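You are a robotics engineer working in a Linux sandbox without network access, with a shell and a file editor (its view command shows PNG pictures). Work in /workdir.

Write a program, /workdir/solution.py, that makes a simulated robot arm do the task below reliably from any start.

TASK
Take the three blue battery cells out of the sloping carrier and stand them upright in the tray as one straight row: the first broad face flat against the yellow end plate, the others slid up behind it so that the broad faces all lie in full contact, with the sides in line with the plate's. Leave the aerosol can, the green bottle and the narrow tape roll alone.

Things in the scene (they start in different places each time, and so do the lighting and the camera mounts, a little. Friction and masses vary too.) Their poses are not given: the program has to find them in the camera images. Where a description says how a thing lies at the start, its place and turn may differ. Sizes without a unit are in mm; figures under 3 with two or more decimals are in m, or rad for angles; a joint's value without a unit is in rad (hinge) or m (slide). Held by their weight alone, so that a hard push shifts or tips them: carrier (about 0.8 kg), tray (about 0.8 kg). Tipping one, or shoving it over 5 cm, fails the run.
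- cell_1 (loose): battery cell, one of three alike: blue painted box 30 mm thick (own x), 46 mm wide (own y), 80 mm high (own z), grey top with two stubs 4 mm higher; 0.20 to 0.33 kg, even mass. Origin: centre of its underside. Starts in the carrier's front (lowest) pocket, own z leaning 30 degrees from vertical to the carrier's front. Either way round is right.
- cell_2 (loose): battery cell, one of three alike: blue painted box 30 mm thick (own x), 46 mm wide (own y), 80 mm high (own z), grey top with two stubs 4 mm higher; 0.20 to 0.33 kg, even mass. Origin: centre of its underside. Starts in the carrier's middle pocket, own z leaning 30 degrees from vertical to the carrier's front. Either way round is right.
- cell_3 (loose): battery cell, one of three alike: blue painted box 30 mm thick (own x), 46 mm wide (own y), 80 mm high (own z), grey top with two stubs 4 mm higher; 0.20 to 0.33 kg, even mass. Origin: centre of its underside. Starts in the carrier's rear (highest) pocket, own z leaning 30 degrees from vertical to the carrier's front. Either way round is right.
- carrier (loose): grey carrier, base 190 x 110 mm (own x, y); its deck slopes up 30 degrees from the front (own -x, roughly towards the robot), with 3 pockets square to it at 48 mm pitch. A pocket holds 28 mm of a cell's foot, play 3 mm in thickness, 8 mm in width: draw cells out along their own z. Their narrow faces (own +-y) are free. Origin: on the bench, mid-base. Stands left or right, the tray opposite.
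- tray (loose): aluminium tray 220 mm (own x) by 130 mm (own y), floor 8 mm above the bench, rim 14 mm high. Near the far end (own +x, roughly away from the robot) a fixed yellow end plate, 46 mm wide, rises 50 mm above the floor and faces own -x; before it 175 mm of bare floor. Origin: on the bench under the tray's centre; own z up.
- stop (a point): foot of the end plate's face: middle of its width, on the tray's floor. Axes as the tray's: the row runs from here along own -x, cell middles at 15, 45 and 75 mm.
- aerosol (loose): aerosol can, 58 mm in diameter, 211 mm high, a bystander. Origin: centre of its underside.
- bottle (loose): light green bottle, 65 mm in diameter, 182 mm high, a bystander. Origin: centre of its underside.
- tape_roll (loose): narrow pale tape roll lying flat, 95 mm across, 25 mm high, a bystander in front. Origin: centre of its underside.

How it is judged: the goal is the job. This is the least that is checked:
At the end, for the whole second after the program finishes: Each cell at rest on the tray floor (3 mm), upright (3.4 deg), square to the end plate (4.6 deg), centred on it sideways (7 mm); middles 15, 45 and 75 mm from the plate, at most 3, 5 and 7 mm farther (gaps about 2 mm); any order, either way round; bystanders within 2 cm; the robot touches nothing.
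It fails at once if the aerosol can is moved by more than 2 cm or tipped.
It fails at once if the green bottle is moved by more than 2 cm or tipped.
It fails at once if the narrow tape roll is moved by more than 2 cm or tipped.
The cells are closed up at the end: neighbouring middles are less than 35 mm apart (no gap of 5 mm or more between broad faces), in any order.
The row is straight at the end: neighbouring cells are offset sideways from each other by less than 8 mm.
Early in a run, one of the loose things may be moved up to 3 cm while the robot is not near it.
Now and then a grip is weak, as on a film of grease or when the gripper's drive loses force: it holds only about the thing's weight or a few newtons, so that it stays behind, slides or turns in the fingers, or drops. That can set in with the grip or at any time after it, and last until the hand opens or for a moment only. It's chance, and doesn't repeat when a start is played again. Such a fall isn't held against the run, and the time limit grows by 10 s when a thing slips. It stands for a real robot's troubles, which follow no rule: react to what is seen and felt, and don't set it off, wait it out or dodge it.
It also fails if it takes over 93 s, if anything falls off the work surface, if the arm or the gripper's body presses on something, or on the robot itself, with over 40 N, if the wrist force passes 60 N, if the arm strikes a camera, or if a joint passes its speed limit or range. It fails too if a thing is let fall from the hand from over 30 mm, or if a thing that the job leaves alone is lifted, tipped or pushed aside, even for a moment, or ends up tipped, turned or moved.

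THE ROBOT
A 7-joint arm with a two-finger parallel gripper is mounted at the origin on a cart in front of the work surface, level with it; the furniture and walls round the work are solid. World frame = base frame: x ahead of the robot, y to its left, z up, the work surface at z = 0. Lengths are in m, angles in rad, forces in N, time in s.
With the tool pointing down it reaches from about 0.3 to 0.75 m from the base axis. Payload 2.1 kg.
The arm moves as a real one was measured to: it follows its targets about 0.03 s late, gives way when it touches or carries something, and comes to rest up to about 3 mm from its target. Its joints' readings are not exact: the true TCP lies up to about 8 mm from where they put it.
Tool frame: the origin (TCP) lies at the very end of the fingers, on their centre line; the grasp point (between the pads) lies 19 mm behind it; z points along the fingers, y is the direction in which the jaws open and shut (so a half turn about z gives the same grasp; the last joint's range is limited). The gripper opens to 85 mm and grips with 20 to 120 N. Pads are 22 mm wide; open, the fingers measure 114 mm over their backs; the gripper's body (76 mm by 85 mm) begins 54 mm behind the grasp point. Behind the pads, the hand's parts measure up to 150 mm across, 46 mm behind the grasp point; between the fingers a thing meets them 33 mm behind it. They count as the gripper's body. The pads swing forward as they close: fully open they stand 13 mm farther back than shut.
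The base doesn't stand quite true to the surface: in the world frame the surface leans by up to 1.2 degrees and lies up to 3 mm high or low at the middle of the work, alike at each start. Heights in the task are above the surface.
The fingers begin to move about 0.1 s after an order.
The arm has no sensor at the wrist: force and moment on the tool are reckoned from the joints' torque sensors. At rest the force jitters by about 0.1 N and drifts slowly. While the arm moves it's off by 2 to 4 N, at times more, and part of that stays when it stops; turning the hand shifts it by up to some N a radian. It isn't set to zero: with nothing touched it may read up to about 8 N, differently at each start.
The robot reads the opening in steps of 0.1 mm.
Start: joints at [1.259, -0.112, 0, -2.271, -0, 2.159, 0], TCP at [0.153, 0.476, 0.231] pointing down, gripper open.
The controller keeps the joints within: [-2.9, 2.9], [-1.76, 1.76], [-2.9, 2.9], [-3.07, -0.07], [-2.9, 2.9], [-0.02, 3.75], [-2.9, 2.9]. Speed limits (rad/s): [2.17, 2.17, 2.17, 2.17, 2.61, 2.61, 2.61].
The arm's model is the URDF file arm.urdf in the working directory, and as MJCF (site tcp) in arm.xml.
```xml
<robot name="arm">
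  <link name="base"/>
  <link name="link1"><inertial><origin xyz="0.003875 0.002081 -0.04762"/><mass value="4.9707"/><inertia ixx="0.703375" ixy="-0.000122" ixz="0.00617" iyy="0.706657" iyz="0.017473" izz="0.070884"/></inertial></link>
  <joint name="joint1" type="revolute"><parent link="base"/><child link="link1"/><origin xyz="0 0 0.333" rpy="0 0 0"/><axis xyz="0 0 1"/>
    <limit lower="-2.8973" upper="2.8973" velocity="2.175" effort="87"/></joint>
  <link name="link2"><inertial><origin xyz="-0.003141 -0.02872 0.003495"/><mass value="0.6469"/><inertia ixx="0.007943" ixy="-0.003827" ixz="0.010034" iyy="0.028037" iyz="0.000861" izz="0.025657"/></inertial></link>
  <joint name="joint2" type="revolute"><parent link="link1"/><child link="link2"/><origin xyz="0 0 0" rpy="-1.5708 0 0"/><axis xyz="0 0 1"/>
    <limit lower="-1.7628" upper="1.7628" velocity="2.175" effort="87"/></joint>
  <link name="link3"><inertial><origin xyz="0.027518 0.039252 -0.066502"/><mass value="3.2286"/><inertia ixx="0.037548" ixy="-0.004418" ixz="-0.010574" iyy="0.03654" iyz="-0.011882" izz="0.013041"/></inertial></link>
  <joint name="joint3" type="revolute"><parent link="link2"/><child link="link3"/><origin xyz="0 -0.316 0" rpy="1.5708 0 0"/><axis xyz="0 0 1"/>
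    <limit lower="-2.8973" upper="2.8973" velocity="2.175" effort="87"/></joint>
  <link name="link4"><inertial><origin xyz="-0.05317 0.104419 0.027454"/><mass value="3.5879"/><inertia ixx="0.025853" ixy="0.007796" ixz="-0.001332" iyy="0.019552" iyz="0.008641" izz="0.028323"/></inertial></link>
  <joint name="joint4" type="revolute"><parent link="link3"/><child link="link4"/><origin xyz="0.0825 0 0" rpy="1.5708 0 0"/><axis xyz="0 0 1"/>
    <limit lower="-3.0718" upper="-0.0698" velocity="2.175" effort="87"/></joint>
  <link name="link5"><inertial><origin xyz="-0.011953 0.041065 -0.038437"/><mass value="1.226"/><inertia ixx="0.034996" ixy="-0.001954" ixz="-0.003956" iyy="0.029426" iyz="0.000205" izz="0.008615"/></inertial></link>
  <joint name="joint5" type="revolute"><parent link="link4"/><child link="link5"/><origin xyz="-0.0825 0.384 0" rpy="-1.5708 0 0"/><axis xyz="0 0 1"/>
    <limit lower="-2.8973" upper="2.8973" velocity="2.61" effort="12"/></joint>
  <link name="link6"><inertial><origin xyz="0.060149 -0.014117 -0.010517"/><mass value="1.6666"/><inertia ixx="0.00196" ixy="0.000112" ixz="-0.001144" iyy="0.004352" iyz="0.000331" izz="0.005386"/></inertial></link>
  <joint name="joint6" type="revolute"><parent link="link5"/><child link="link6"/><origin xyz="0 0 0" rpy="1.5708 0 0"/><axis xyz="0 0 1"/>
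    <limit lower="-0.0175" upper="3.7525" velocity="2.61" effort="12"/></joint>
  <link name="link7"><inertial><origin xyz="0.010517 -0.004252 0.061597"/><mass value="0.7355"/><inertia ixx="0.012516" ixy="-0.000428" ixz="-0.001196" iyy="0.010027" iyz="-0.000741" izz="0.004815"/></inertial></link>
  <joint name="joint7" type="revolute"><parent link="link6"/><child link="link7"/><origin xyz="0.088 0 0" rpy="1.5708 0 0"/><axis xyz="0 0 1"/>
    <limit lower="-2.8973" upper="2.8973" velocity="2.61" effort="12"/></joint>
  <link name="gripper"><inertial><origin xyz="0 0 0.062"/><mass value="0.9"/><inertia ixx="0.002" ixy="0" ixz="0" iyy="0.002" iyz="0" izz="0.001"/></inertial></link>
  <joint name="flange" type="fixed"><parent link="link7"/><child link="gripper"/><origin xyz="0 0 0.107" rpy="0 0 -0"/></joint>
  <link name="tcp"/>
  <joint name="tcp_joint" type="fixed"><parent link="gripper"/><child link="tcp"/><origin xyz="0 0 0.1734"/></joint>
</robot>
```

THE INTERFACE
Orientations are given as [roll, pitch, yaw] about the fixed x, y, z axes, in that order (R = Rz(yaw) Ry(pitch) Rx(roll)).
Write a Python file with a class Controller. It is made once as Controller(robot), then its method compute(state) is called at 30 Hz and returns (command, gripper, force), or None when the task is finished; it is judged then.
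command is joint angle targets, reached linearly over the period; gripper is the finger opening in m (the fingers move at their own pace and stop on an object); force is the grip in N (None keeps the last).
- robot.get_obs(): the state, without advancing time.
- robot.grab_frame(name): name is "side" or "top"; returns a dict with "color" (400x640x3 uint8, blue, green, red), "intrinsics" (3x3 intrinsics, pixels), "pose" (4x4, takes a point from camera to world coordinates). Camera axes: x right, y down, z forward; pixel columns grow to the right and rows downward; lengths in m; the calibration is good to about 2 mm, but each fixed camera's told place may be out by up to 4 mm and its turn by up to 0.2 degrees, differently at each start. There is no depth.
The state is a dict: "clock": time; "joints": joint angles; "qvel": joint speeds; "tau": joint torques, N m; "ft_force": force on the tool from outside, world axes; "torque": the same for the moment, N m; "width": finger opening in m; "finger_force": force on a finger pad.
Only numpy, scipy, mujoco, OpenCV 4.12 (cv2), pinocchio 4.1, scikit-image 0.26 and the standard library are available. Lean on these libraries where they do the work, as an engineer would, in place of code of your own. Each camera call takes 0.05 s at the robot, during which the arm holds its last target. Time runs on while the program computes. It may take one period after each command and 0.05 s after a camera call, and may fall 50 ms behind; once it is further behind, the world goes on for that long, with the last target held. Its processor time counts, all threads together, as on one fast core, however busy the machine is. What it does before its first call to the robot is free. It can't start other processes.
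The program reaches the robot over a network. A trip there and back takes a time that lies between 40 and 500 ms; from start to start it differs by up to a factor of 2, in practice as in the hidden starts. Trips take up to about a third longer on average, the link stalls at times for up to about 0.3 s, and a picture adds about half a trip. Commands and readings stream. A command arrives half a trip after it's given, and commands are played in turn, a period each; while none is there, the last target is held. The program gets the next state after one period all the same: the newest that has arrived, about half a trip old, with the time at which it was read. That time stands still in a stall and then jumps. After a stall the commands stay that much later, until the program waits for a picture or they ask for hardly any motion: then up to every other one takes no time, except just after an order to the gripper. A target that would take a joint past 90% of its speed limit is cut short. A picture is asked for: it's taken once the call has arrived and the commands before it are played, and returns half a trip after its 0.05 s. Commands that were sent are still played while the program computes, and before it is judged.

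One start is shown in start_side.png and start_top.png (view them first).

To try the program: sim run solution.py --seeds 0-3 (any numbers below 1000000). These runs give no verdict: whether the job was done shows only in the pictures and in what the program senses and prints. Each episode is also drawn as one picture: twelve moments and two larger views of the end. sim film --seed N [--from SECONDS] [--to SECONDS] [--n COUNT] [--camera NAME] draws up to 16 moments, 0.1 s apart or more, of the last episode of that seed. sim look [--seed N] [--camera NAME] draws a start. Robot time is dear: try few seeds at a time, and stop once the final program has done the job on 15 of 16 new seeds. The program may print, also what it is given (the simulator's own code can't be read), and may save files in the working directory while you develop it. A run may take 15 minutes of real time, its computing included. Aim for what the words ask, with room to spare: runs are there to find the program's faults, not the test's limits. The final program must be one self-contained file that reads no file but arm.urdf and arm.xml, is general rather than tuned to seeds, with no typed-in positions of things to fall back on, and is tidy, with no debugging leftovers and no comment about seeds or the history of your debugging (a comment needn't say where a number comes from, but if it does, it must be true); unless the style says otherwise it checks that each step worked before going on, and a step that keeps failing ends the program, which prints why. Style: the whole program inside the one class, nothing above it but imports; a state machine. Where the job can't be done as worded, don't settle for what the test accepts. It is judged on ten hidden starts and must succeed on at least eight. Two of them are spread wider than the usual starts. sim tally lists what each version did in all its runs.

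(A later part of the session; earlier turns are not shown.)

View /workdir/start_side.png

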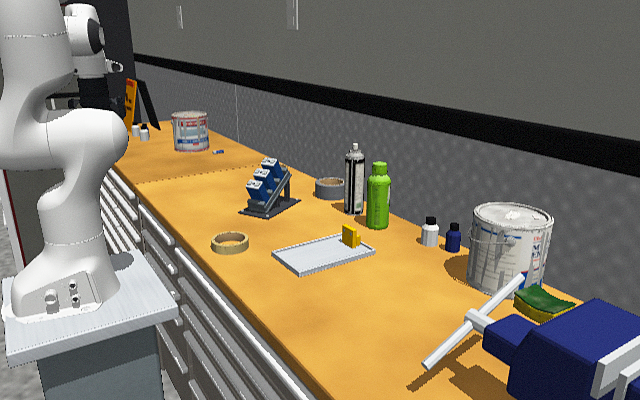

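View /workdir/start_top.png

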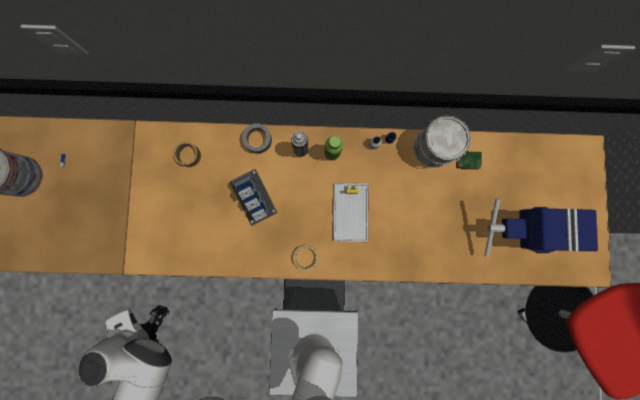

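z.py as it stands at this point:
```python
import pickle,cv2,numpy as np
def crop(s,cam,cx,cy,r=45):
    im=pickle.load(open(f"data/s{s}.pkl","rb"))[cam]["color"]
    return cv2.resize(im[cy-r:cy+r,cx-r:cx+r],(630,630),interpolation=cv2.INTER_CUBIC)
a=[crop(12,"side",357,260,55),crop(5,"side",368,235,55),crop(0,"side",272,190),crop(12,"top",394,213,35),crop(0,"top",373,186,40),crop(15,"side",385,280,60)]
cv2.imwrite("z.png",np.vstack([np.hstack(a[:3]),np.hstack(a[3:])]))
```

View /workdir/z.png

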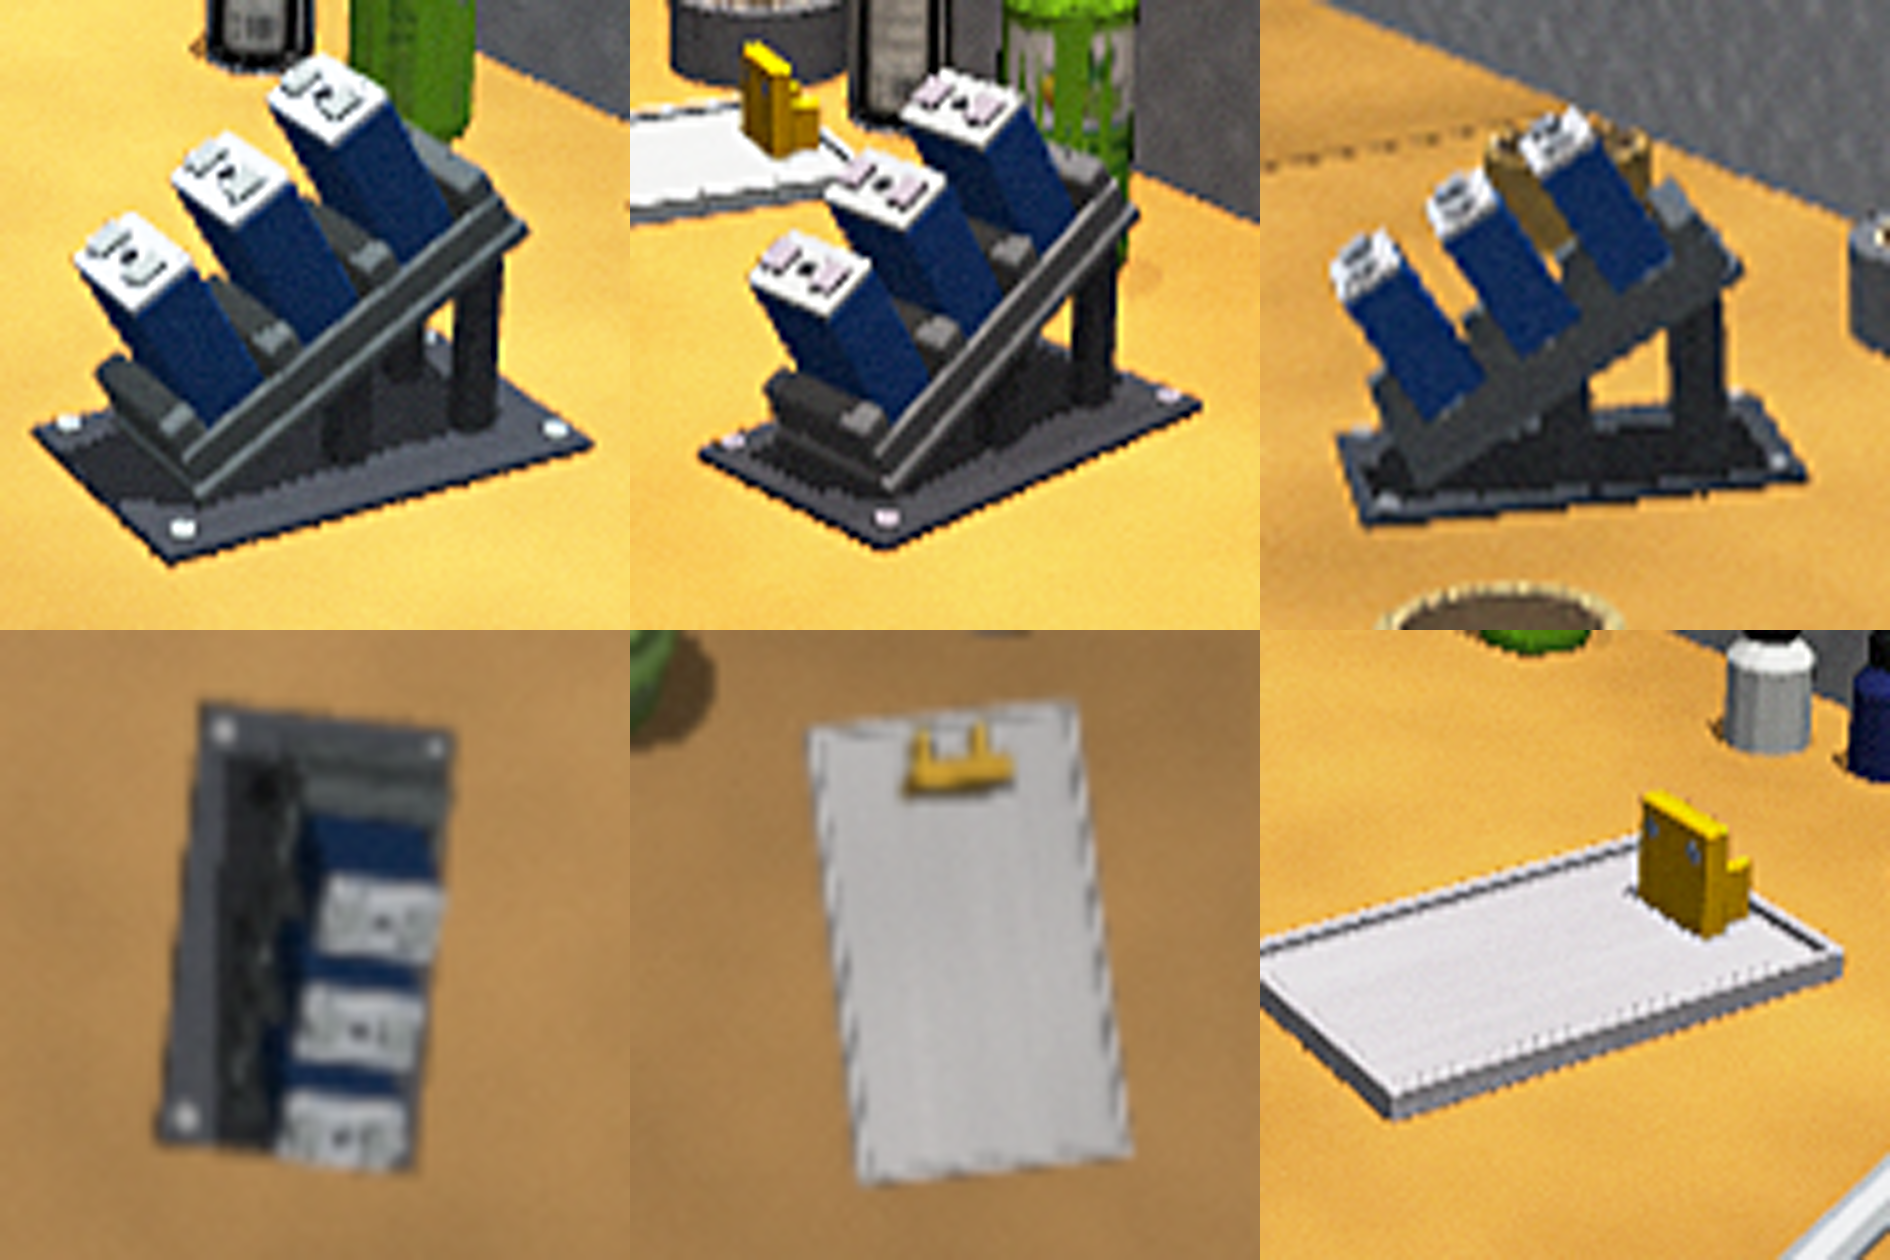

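```bash
cd /workdir; cat > z.py <<'E'
import pickle,cv2,numpy as np
rows=[]
for cam,(x0,x1,y0,y1) in dict(top=(200,440,110,290),side=(180,480,110,335)).items():
  a=[];b=[]
  for s in (5,6,10,11):
    im=pickle.load(open(f"data/s{s}.pkl","rb"))[cam]["color"][y0:y1,x0:x1].astype(np.float32)
    B,G,R=cv2.split(im)
    f=lambda m:cv2.resize(np.clip(m,0,255).astype(np.uint8),(480,360),interpolation=cv2.INTER_NEAREST)
    a.append(f((B-R)*3+30)); b.append(f((R-B)/(R+10)*400))
  rows+=[np.hstack(a),np.hstack(b)]
cv2.imwrite("z.png",np.vstack(rows))
d=pickle.load(open("data/s12.pkl","rb"))
np.set_printoptions(linewidth=200)
im=d["top"]["color"].astype(int)
print(im[213,380:415].T); print(im[195:235,400].T); print(im[225,210:252].T)
print((im-d["top2"]["color"]).std())
im=d["side"]["color"].astype(int); print(im[258,310:350].T)
E
python z.py
```

View /workdir/z.png

```text
[[ 80  83  74  49  42  35  42  42  66  41  34  37  55  68  94 118 137 139 136 139 144 151 149 127 130 146 144 109  87  84  84  85  86  86  85]
 [ 75  77  69  44  39  34  39  42  64  34  20  23  33  47  80 111 131 135 131 133 139 145 143 121 126 145 146 130 138 138 139 138 139 139 140]
 [ 72  75  66  43  36  32  37  40  62  30  11  12  18  35  72 106 130 131 128 130 134 140 138 117 122 141 145 150 179 181 182 180 182 182 182]]
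[[ 72  83  81  70  61  71  70  72  73  74 100 145 175 177 160 133 145 169 144  89  72  70  83 136 179 176 168 153 150 166 153 113  78  72  82 134 176 157 127 132]
 [ 71  82  80  65  39  43  38  42  43  46  83 137 170 172 155 129 142 165 139  71  43  40  60 128 176 172 163 150 146 162 147 102  52  43  59 128 173 155 127 133]
 [ 67  76  75  60  27  23  16  21  22  26  72 130 168 169 152 127 138 161 134  63  24  19  48 126 174 169 159 147 144 158 143  94  36  19  48 126 172 152 122 128]]
[[ 84  86  87  91 118 164 149 179 184 183 182 184 186 182 184 186 185 182 184 185 183 183 183 183 185 184 183 181 183 185 183 182 185 184 182 183 182 181 171 154  89  81]
 [138 138 140 141 145 167 150 179 185 183 183 185 185 183 185 186 184 183 184 184 185 184 183 184 185 184 183 182 184 183 183 183 185 184 184 183 183 181 171 157 120 131]
 [182 183 183 179 169 172 152 180 186 185 185 185 188 184 186 187 187 184 186 186 186 185 186 185 187 185 185 183 185 185 185 184 186 185 185 186 185 182 171 163 147 170]]
2.0800022882591604
[[103 108  99 102 103 105 113 109 104  83  46  39  51  90 230 234 130 114  96  71  74  76  70  77  80  80  78  79  76  95 101  69  72  74  77  75  85  79  54  60]
 [214 217 212 216 217 215 220 221 234 139   6   9  28  78 221 225 125  88  47  31  35  35  37  39  38  43  40  41  40  43  75  73  73  75  78  74  86  68  36  32]
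 [250 250 250 250 250 250 251 255 255 187   0   0  10  77 217 220 122  77  15   3  16  13  10  16  16  17  14  16  15  15  54  68  65  68  72  68  77  60  21  20]]
```

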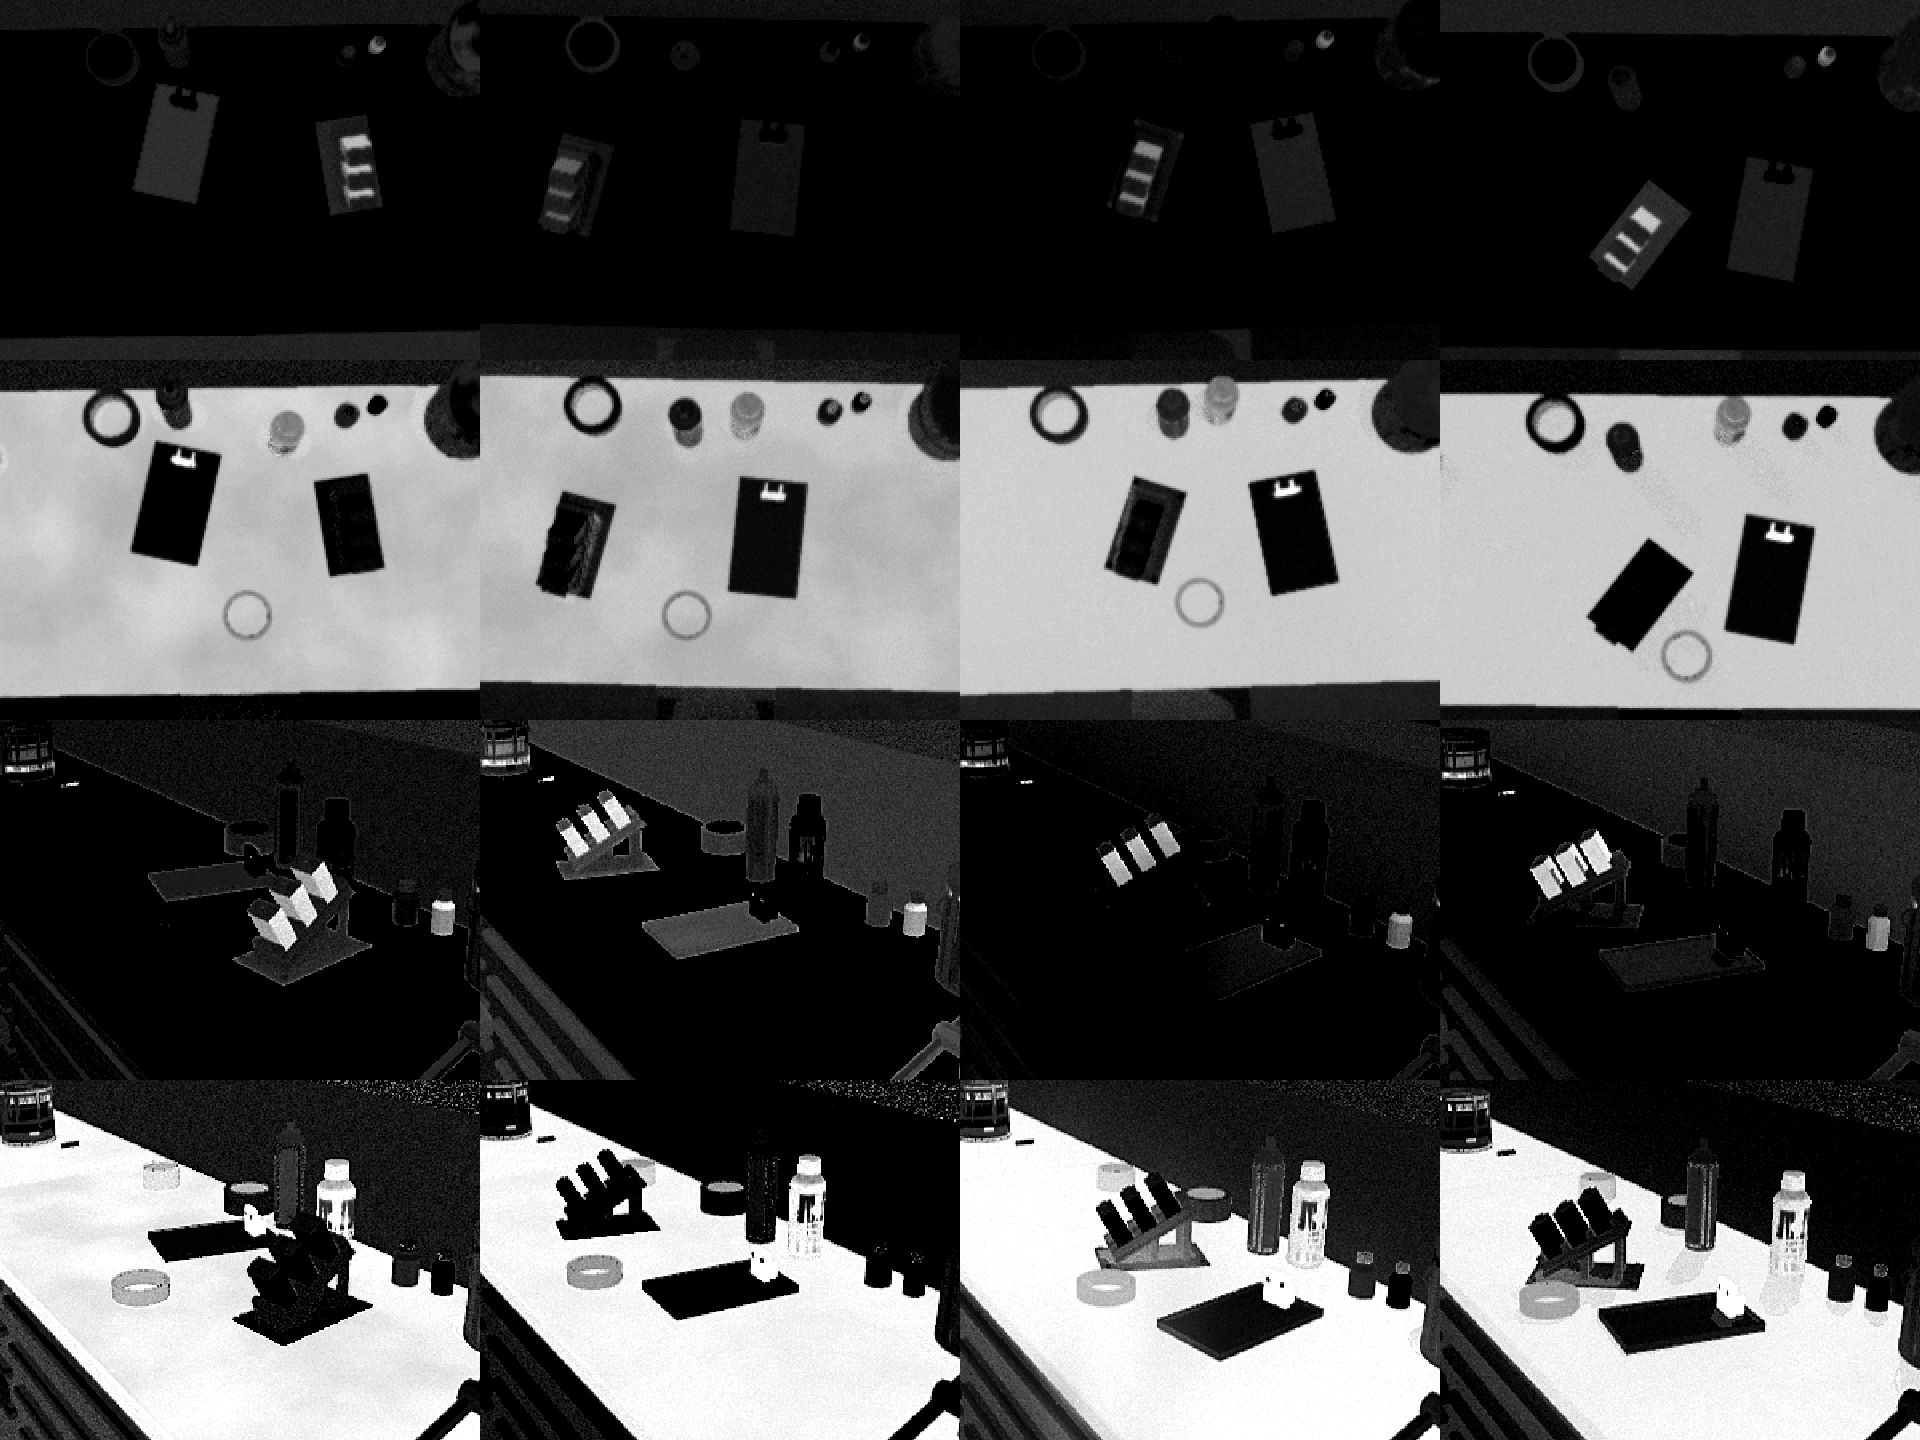

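```bash
cd /workdir; cat > vis.py <<'E'
import pickle,cv2,numpy as np,time
from scipy.spatial.transform import Rotation as Ro
from scipy.optimize import least_squares
np.set_printoptions(precision=4,suppress=True,linewidth=200)
def pose(p=(0,0,0),r=(0,0,0)):
    T=np.eye(4);T[:3,:3]=Ro.from_euler("xyz",r).as_matrix();T[:3,3]=p;return T
SG=np.array([[x,y,z] for x in(-1,1) for y in(-1,1) for z in(-1,1)],float)
FA=np.array([[0,1,3,2],[4,6,7,5],[0,4,5,1],[2,3,7,6],[0,2,6,4],[1,5,7,3]])
def box(T,lo,hi,col,top=None):
    lo,hi=np.array(lo),np.array(hi)
    c=(lo+hi)/2+SG*(hi-lo)/2
    return (c@T[:3,:3].T+T[:3,3],[col]*5+[top or col])
class View:
    def __init__(s,f):
        s.im=f["color"];s.K=f["intrinsics"];s.T=f["pose"];s.P=s.K@np.linalg.inv(s.T)[:3]
        B,G,R=cv2.split(s.im.astype(np.float32))
        w=(R-B)/(R+10); lv=np.median(w[w>.35])
        s.maps=np.dstack([np.clip((.85-w/lv)/.6,0,1),np.clip(B-R,0,90)/60])
    def proj(s,p):
        u=p@s.P[:,:3].T+s.P[:,3];return u[...,:2]/u[...,2:]
    def back(s,uv,z):
        d=s.T[:3,:3]@np.linalg.solve(s.K,[*uv,1]);return s.T[:3,3]+d*(z-s.T[2,3])/d[2]
    def roi(s,bs,m=6):
        u=s.proj(np.vstack([b[0] for b in bs]));a=np.floor(u.min(0)-m).astype(int);b=np.ceil(u.max(0)+m).astype(int);return a,b
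    def render(s,bs,roi,sh=(0,0),sig=.7):
        a,b=roi;S=4
        cv=np.zeros(((b-a)[1]*S,(b-a)[0]*S,3),np.uint8)
        for c,col in bs:
            u=np.round(((s.proj(c)+sh-a+.5)*S-.5)*16).astype(np.int32)
            fc=c[FA].mean(1);vis=((fc-c.mean(0))*(s.T[:3,3]-fc)).sum(1)>0
            for i in np.flatnonzero(vis):cv2.fillConvexPoly(cv,u[FA[i]],col[i],8,4)
        return cv2.GaussianBlur(cv2.resize(cv,tuple(b-a),interpolation=cv2.INTER_AREA).astype(np.float32)/255,(0,0),sig)
    def draw(s,bs,roi,sh=(0,0),S=7):
        a,b=roi;im=cv2.resize(s.im[a[1]:b[1],a[0]:b[0]],None,fx=S,fy=S,interpolation=cv2.INTER_CUBIC)
        for c,col in bs:
            u=np.round(((s.proj(c)+sh-a+.5)*S-.5)).astype(np.int32)
            fc=c[FA].mean(1);vis=((fc-c.mean(0))*(s.T[:3,3]-fc)).sum(1)>0
            for i in np.flatnonzero(vis):cv2.polylines(im,[u[FA[i]]],True,(0,0,255),1)
        return im
GREY,BLUE,YEL=(255,0,0),(255,255,0),(0,0,0)
def tray(T,px=.068):
    return [box(T,(-.11,-.065,0),(.11,.065,.014),GREY),box(T,(px+.01,-.015,.008),(px+.028,-.009,.038),YEL),box(T,(px+.01,.009,.008),(px+.028,.015,.038),YEL),box(T,(px,-.023,.008),(px+.01,.023,.058),YEL)]
def cell(T): return [box(T,(-.015,-.023,0),(.015,.023,.077),BLUE,GREY),box(T,(-.015,-.023,.077),(.015,.023,.080),GREY)]
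def carrier(T,eye,x0=0.,z0=.055,lean=0,rail=.012,dw=.027):
    D=T@pose((x0,0,z0),(0,-np.pi/6,0))
    bs=[box(T,(-.095,-.055,0),(.095,.055,.005),GREY),box(D,(-.08,-.038,-.008),(.08,.038,0),GREY)]
    it=[]
    for i in range(4): it.append([box(D,(-.0795+.048*i,-dw,0),(-.0645+.048*i,dw,.028),GREY)])
    for i in range(3): it.append(cell(D@pose((-.048+.048*i,0,0),(0,lean,0))))
    e=(np.linalg.inv(D)@[*eye,1])
    it.sort(key=lambda b:-abs((np.linalg.inv(D)@[*b[0][0].mean(0),1])[0]-e[0]))
    sg=np.sign(e[1])
    r=lambda g:box(D,(-.08,g*.030-.003,0),(.08,g*.030+.003,rail),GREY)
    return bs+[r(-sg)]+sum(it,[])+[r(sg)]
def resid(v,bs,roi,ch,sh=(0,0)):
    a,b=roi;m=v.render(bs,roi,sh);o=v.maps[a[1]:b[1],a[0]:b[0]];out=[]
    for c in ch:
        x=m[...,c].ravel();y=o[...,c].ravel()
        if c==1:
            x=x-x.mean();y=y-y.mean();g=max(x@y/(x@x+1e-6),.2);out.append(x*g-y)
        else: out.append(x-y)
    return np.concatenate(out)
def fit(f,x0,step,n=12):
    x=np.array(x0,float);step=np.array(step,float);r=f(x)
    for it in range(n):
        J=np.array([(f(x+d)-f(x-d))/2 for d in np.diag(step)]).T
        w=1/(1+(r/.4)**2)
        d=-np.linalg.solve(J.T@(J*w[:,None])+1e-3*np.eye(len(x)),J.T@(w*r))
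        x=x+np.clip(d*1.3,-4,4)*step;r=f(x)
        if abs(d).max()<.03:break
    return x
def load(s):
    d=pickle.load(open(f"data/s{s}.pkl","rb"));return View(d["top"]),View(d["side"])
def coarse(v):
    m=(v.maps[...,0]>.5).astype(np.uint8);m=cv2.morphologyEx(m,cv2.MORPH_OPEN,np.ones((5,5)))
    out={}
    for c in cv2.findContours(m,cv2.RETR_LIST,cv2.CHAIN_APPROX_NONE)[0]:
        if not 900<cv2.contourArea(c)<2600: continue
        p=np.array([v.back(u,.01)[:2] for u in c[:,0]],np.float32)
        (x,y),(w,h),a=cv2.minAreaRect(p)
        if abs(y)>.45 or not .3<x<.75 or max(w,h)<.16:continue
        a=np.radians(a+(90 if h>w else 0));a=(a+np.pi/2)%np.pi-np.pi/2
        mk=cv2.drawContours(np.zeros(m.shape,np.uint8),[c],0,1,-1)>0
        out["tray" if np.median(v.im[mk])>115 else "car"]=(x,y,a)
    return out
E
cat > g.py <<'E'
from vis import *
ims=[];R=[];C=[]
for s in range(16):
    t,sd=load(s);c=coarse(t)
    TT=lambda x:pose((x[0],x[1],0),(0,0,x[2]))
    r=t.roi(tray(TT(c["tray"])))
    x=fit(lambda x:resid(t,tray(TT(x),x[3]),r,[0]),[*c["tray"],.068],[.001,.001,.01,.001])
    r2=sd.roi(tray(TT(x)))
    sh=fit(lambda h:resid(sd,tray(TT(x),x[3]),r2,[0],h),[0,0],[.4,.4])
    i1=[t.draw(tray(TT(x),x[3]),r),sd.draw(tray(TT(x),x[3]),r2,sh)]
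    r=t.roi(carrier(TT(c["car"]),t.T[:3,3]));r2=sd.roi(carrier(TT(c["car"]),t.T[:3,3]))
    F=lambda y,v:carrier(TT(y),v.T[:3,3],y[3],y[4],y[5],y[6])
    y=fit(lambda y:np.r_[resid(t,F(y,t),r,[0,1]),resid(sd,F(y,sd),r2,[1],y[7:]),.5*resid(sd,F(y,sd),r2,[0],y[7:])],[*c["car"],0,.055,0,.012,0,0],[.001,.001,.01,.001,.001,.015,.001,.4,.4],25)
    print(s,x,sh,y);R.append([*x,*sh]);C.append(y)
    if s in(0,5,12):ims.append(np.hstack([cv2.resize(i,(480,480)) for i in i1+[t.draw(F(y,t),r),sd.draw(F(y,sd),r2,y[7:])]]))
print(np.median(R,0),np.median(C,0),np.std(C,0))
cv2.imwrite("z.png",np.vstack(ims))
E
time python g.py
```

View /workdir/z.png

```text
0 [ 0.6204 -0.1963  0.1137  0.072 ] [-1.3449  0.079 ] [ 0.5496  0.19   -0.3363  0.0015  0.0514  0.002   0.0158 -1.4346  0.2659]
1 [ 0.5904  0.1732 -0.0433  0.0718] [3.3361 1.0269] [ 0.4474 -0.1574  0.5029  0.0013  0.0517 -0.0018  0.0129  3.0173 -1.3778]
2 [ 0.5427 -0.1661 -0.2224  0.0728] [-1.9549 -2.5484] [ 0.5392  0.2698  0.0238  0.0026  0.0515 -0.0216  0.0153 -1.8535 -1.651 ]
3 [ 0.5805  0.2425 -0.1694  0.0716] [1.2592 0.9905] [ 0.4701 -0.1205  0.2656  0.0012  0.0507 -0.0018  0.0151 -0.5384 -2.1597]
4 [ 0.4995 -0.2083 -0.1654  0.0717] [ 2.0553 -1.314 ] [ 0.5333  0.2385  0.1013  0.0039  0.0525 -0.0313  0.0137  0.4722 -0.311 ]
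5 [ 0.6276  0.1204 -0.2295  0.0723] [-0.3334 -1.2502] [ 0.5809 -0.2115  0.1278  0.0018  0.0521 -0.0141  0.0139 -0.7903 -3.1203]
6 [ 0.5509 -0.0994 -0.0829  0.0724] [-0.2407 -2.4936] [ 0.5278  0.2687 -0.2347  0.0008  0.0506 -0.0058  0.015   0.4993 -1.7969]
7 [0.6051 0.1166 0.1634 0.0731] [-1.1457 -0.0721] [ 0.4726 -0.2166  0.0088  0.0016  0.0519 -0.0066  0.0138 -2.7284 -3.0095]
8 [ 0.5533 -0.2123 -0.0608  0.0723] [ 1.7173 -0.953 ] [ 0.5253  0.2294  0.3572  0.0018  0.0516 -0.01    0.0145  1.2738 -0.0284]
9 [0.5259 0.2387 0.2068 0.072 ] [-2.9277 -0.0458] [ 0.5262 -0.1852  0.1505  0.0022  0.0519 -0.0218  0.0145 -3.4878 -1.7095]
10 [ 0.5566 -0.1993  0.1708  0.072 ] [-0.7814 -2.3745] [ 0.5674  0.085  -0.3371  0.0028  0.0511 -0.0118  0.0166 -1.2342 -1.9552]
11 [ 0.4986 -0.1649 -0.1836  0.0728] [ 1.271  -3.9702] [ 0.4669  0.078  -0.6235  0.0008  0.0518  0.0019  0.0169  1.2354 -3.1392]
12 [ 0.4511  0.3247 -0.196   0.0709] [-1.8887  0.2543] [ 0.5146 -0.2885 -0.1039  0.0018  0.0508 -0.0063  0.0148 -1.4886 -2.5721]
13 [ 0.6384  0.1374 -0.2481  0.0722] [-0.4418  0.0019] [ 0.5759 -0.1653  0.0543 -0.0002  0.0518  0.0074  0.0148 -0.8617 -1.8873]
14 [0.5414 0.2206 0.1111 0.0726] [1.312  0.8079] [ 0.5    -0.1054  0.4021  0.001   0.0514  0.003   0.0135  0.6609 -0.7116]
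15 [ 0.5389 -0.3308 -0.0739  0.0724] [-0.3554 -1.1485] [ 0.5458  0.2115 -0.274   0.0018  0.0519 -0.0002  0.0159  0.2869  0.4352]
[ 0.5521  0.0086 -0.0784  0.0723 -0.3444 -0.5126] [ 0.527  -0.0137  0.0391  0.0017  0.0516 -0.0061  0.0148 -0.6643 -1.7532] [0.0391 0.1992 0.2981 0.0009 0.0005 0.0102 0.0011 1.595  1.1384]

real	0m43.656s
user	0m43.914s
sys	0m0.196s
```

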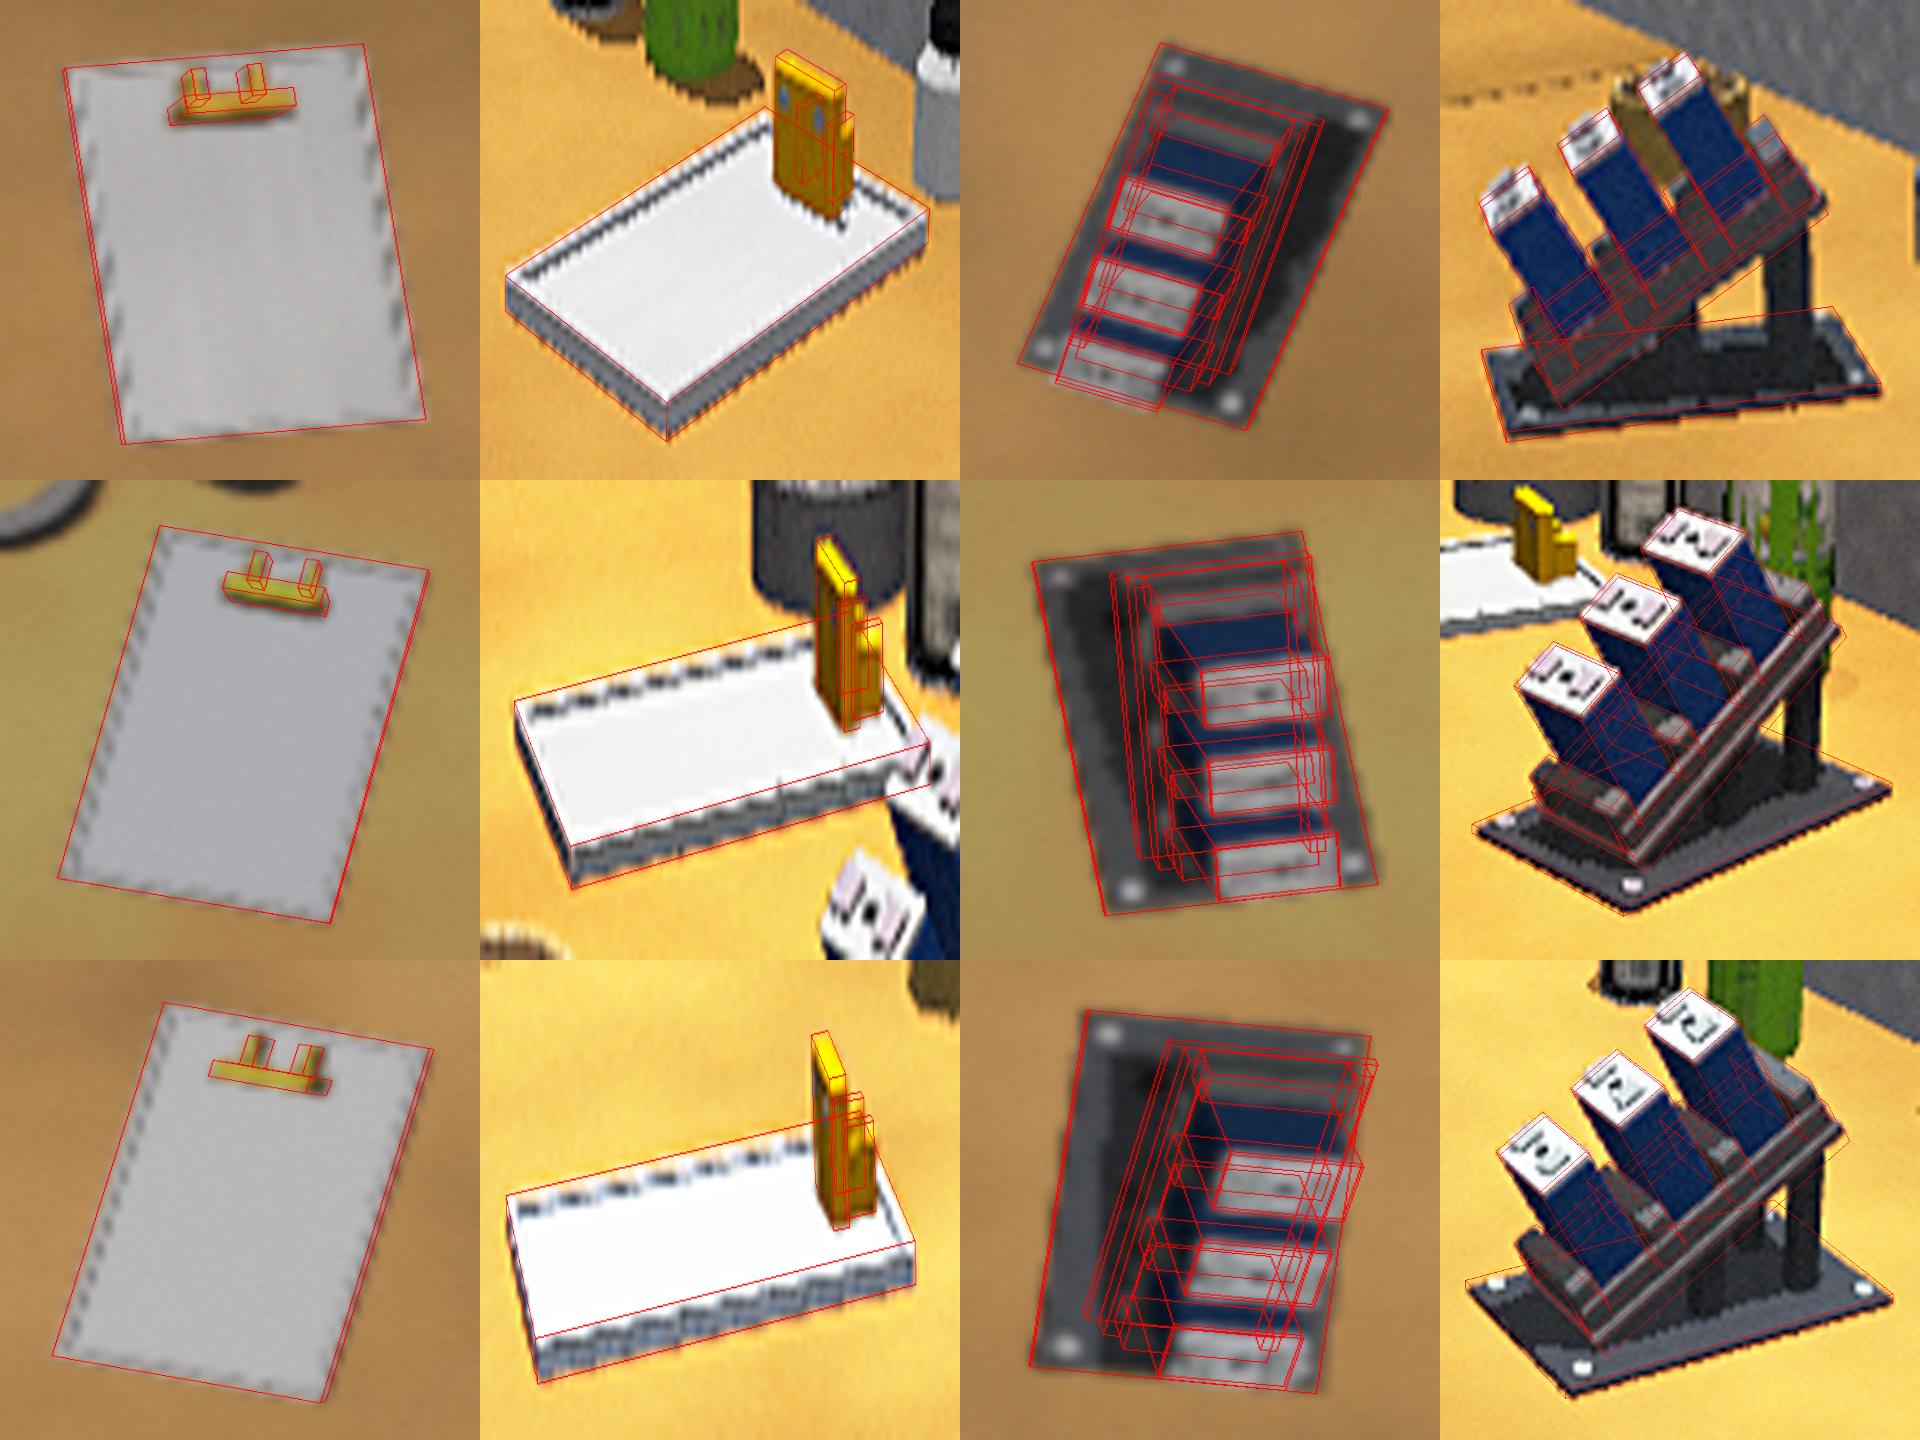

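```bash
cd /workdir; cat > g2.py <<'E'
from vis import *
from multiprocessing import Pool
def one(s):
    t,sd=load(s);c=coarse(t)
    def TT(x,p): return pose((.55,0,p[0]),(p[1],p[2],0))@pose((x[0]-.55,x[1],0),(0,0,x[2]))
    Ft=lambda y,v:tray(TT(y[:3],y[6:9]),.071)
    Fc=lambda y,v:carrier(TT(y[3:6],y[6:9]),v.T[:3,3],.001,.0515,-.005,.015)
    y=np.array([*c["tray"],*c["car"],0,0,0,0])
    ro={(F,v):v.roi(F(y,v),8) for F in(Ft,Fc) for v in(t,sd)}
    def f(y):
        sh=(y[9],0)
        rs=resid(sd,Ft(y,sd)+(Fc(y,sd) if y[4]<0 else []),ro[Ft,sd],[0],sh)
        return np.r_[resid(t,Ft(y,t),ro[Ft,t],[0]),resid(t,Fc(y,t),ro[Fc,t],[0,1]),rs,resid(sd,Fc(y,sd),ro[Fc,sd],[0,1],sh)]
    y=fit(f,y,[.001,.001,.01]*2+[.001,.004,.008,.4],25)
    return y
with Pool(4) as p:Y=np.array(p.map(one,range(16)))
print(Y);print(Y[:,6:].mean(0),np.median(Y[:,6:],0),Y[:,6:].std(0))
E
time OMP_NUM_THREADS=1 python g2.py
```

```text
[[ 0.6206 -0.1964  0.1127  0.5491  0.1901 -0.3347 -0.0001 -0.0052  0.0165 -1.4607]
 [ 0.5907  0.1736 -0.0452  0.4467 -0.158   0.512  -0.0003 -0.0125  0.0123  3.1117]
 [ 0.5427 -0.1654 -0.224   0.5388  0.269   0.0253  0.0061 -0.003   0.007  -1.5872]
 [ 0.5813  0.243  -0.1711  0.4689 -0.12    0.2747  0.0009 -0.0156  0.0133 -0.0927]
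 [ 0.5003 -0.2083 -0.1671  0.5326  0.2389  0.102   0.0016 -0.0047  0.0112  1.3669]
 [ 0.6273  0.1202 -0.2299  0.5799 -0.2108  0.1445  0.0059 -0.0095  0.0089 -0.2485]
 [ 0.5505 -0.0989 -0.084   0.5278  0.268  -0.2366  0.0064 -0.0075  0.0121  0.2673]
 [ 0.6055  0.1165  0.1627  0.4712 -0.2148  0.0146  0.0028 -0.0094  0.0149 -1.7786]
 [ 0.5538 -0.2122 -0.0617  0.5242  0.2297  0.3762  0.0008 -0.0076  0.0181  1.5014]
 [ 0.526   0.2387  0.2084  0.5253 -0.1849  0.1632  0.0018 -0.0098  0.0133 -3.183 ]
 [ 0.5561 -0.1987  0.1705  0.5672  0.0858 -0.3388  0.0051 -0.0052  0.0158 -0.7912]
 [ 0.4989 -0.1641 -0.1793  0.4655  0.0781 -0.6212  0.0077 -0.0092  0.0208  1.3694]
 [ 0.4506  0.3251 -0.1962  0.5153 -0.2878 -0.0995  0.0016 -0.0096  0.007  -1.4359]
 [ 0.6386  0.1373 -0.2483  0.575  -0.1646  0.0637  0.003  -0.0105  0.0141 -0.8069]
 [ 0.542   0.2211  0.1126  0.499  -0.1061  0.4108 -0.0006 -0.0117  0.014   0.739 ]
 [ 0.5387 -0.3301 -0.0772  0.5462  0.2118 -0.2672 -0.0001 -0.0078  0.0175  0.0418]]
[ 0.0027 -0.0087  0.0136 -0.1867] [ 0.0017 -0.0093  0.0136 -0.1706] [0.0026 0.0031 0.0037 1.5227]

real	0m13.852s
user	0m50.710s
sys	0m0.240s
```

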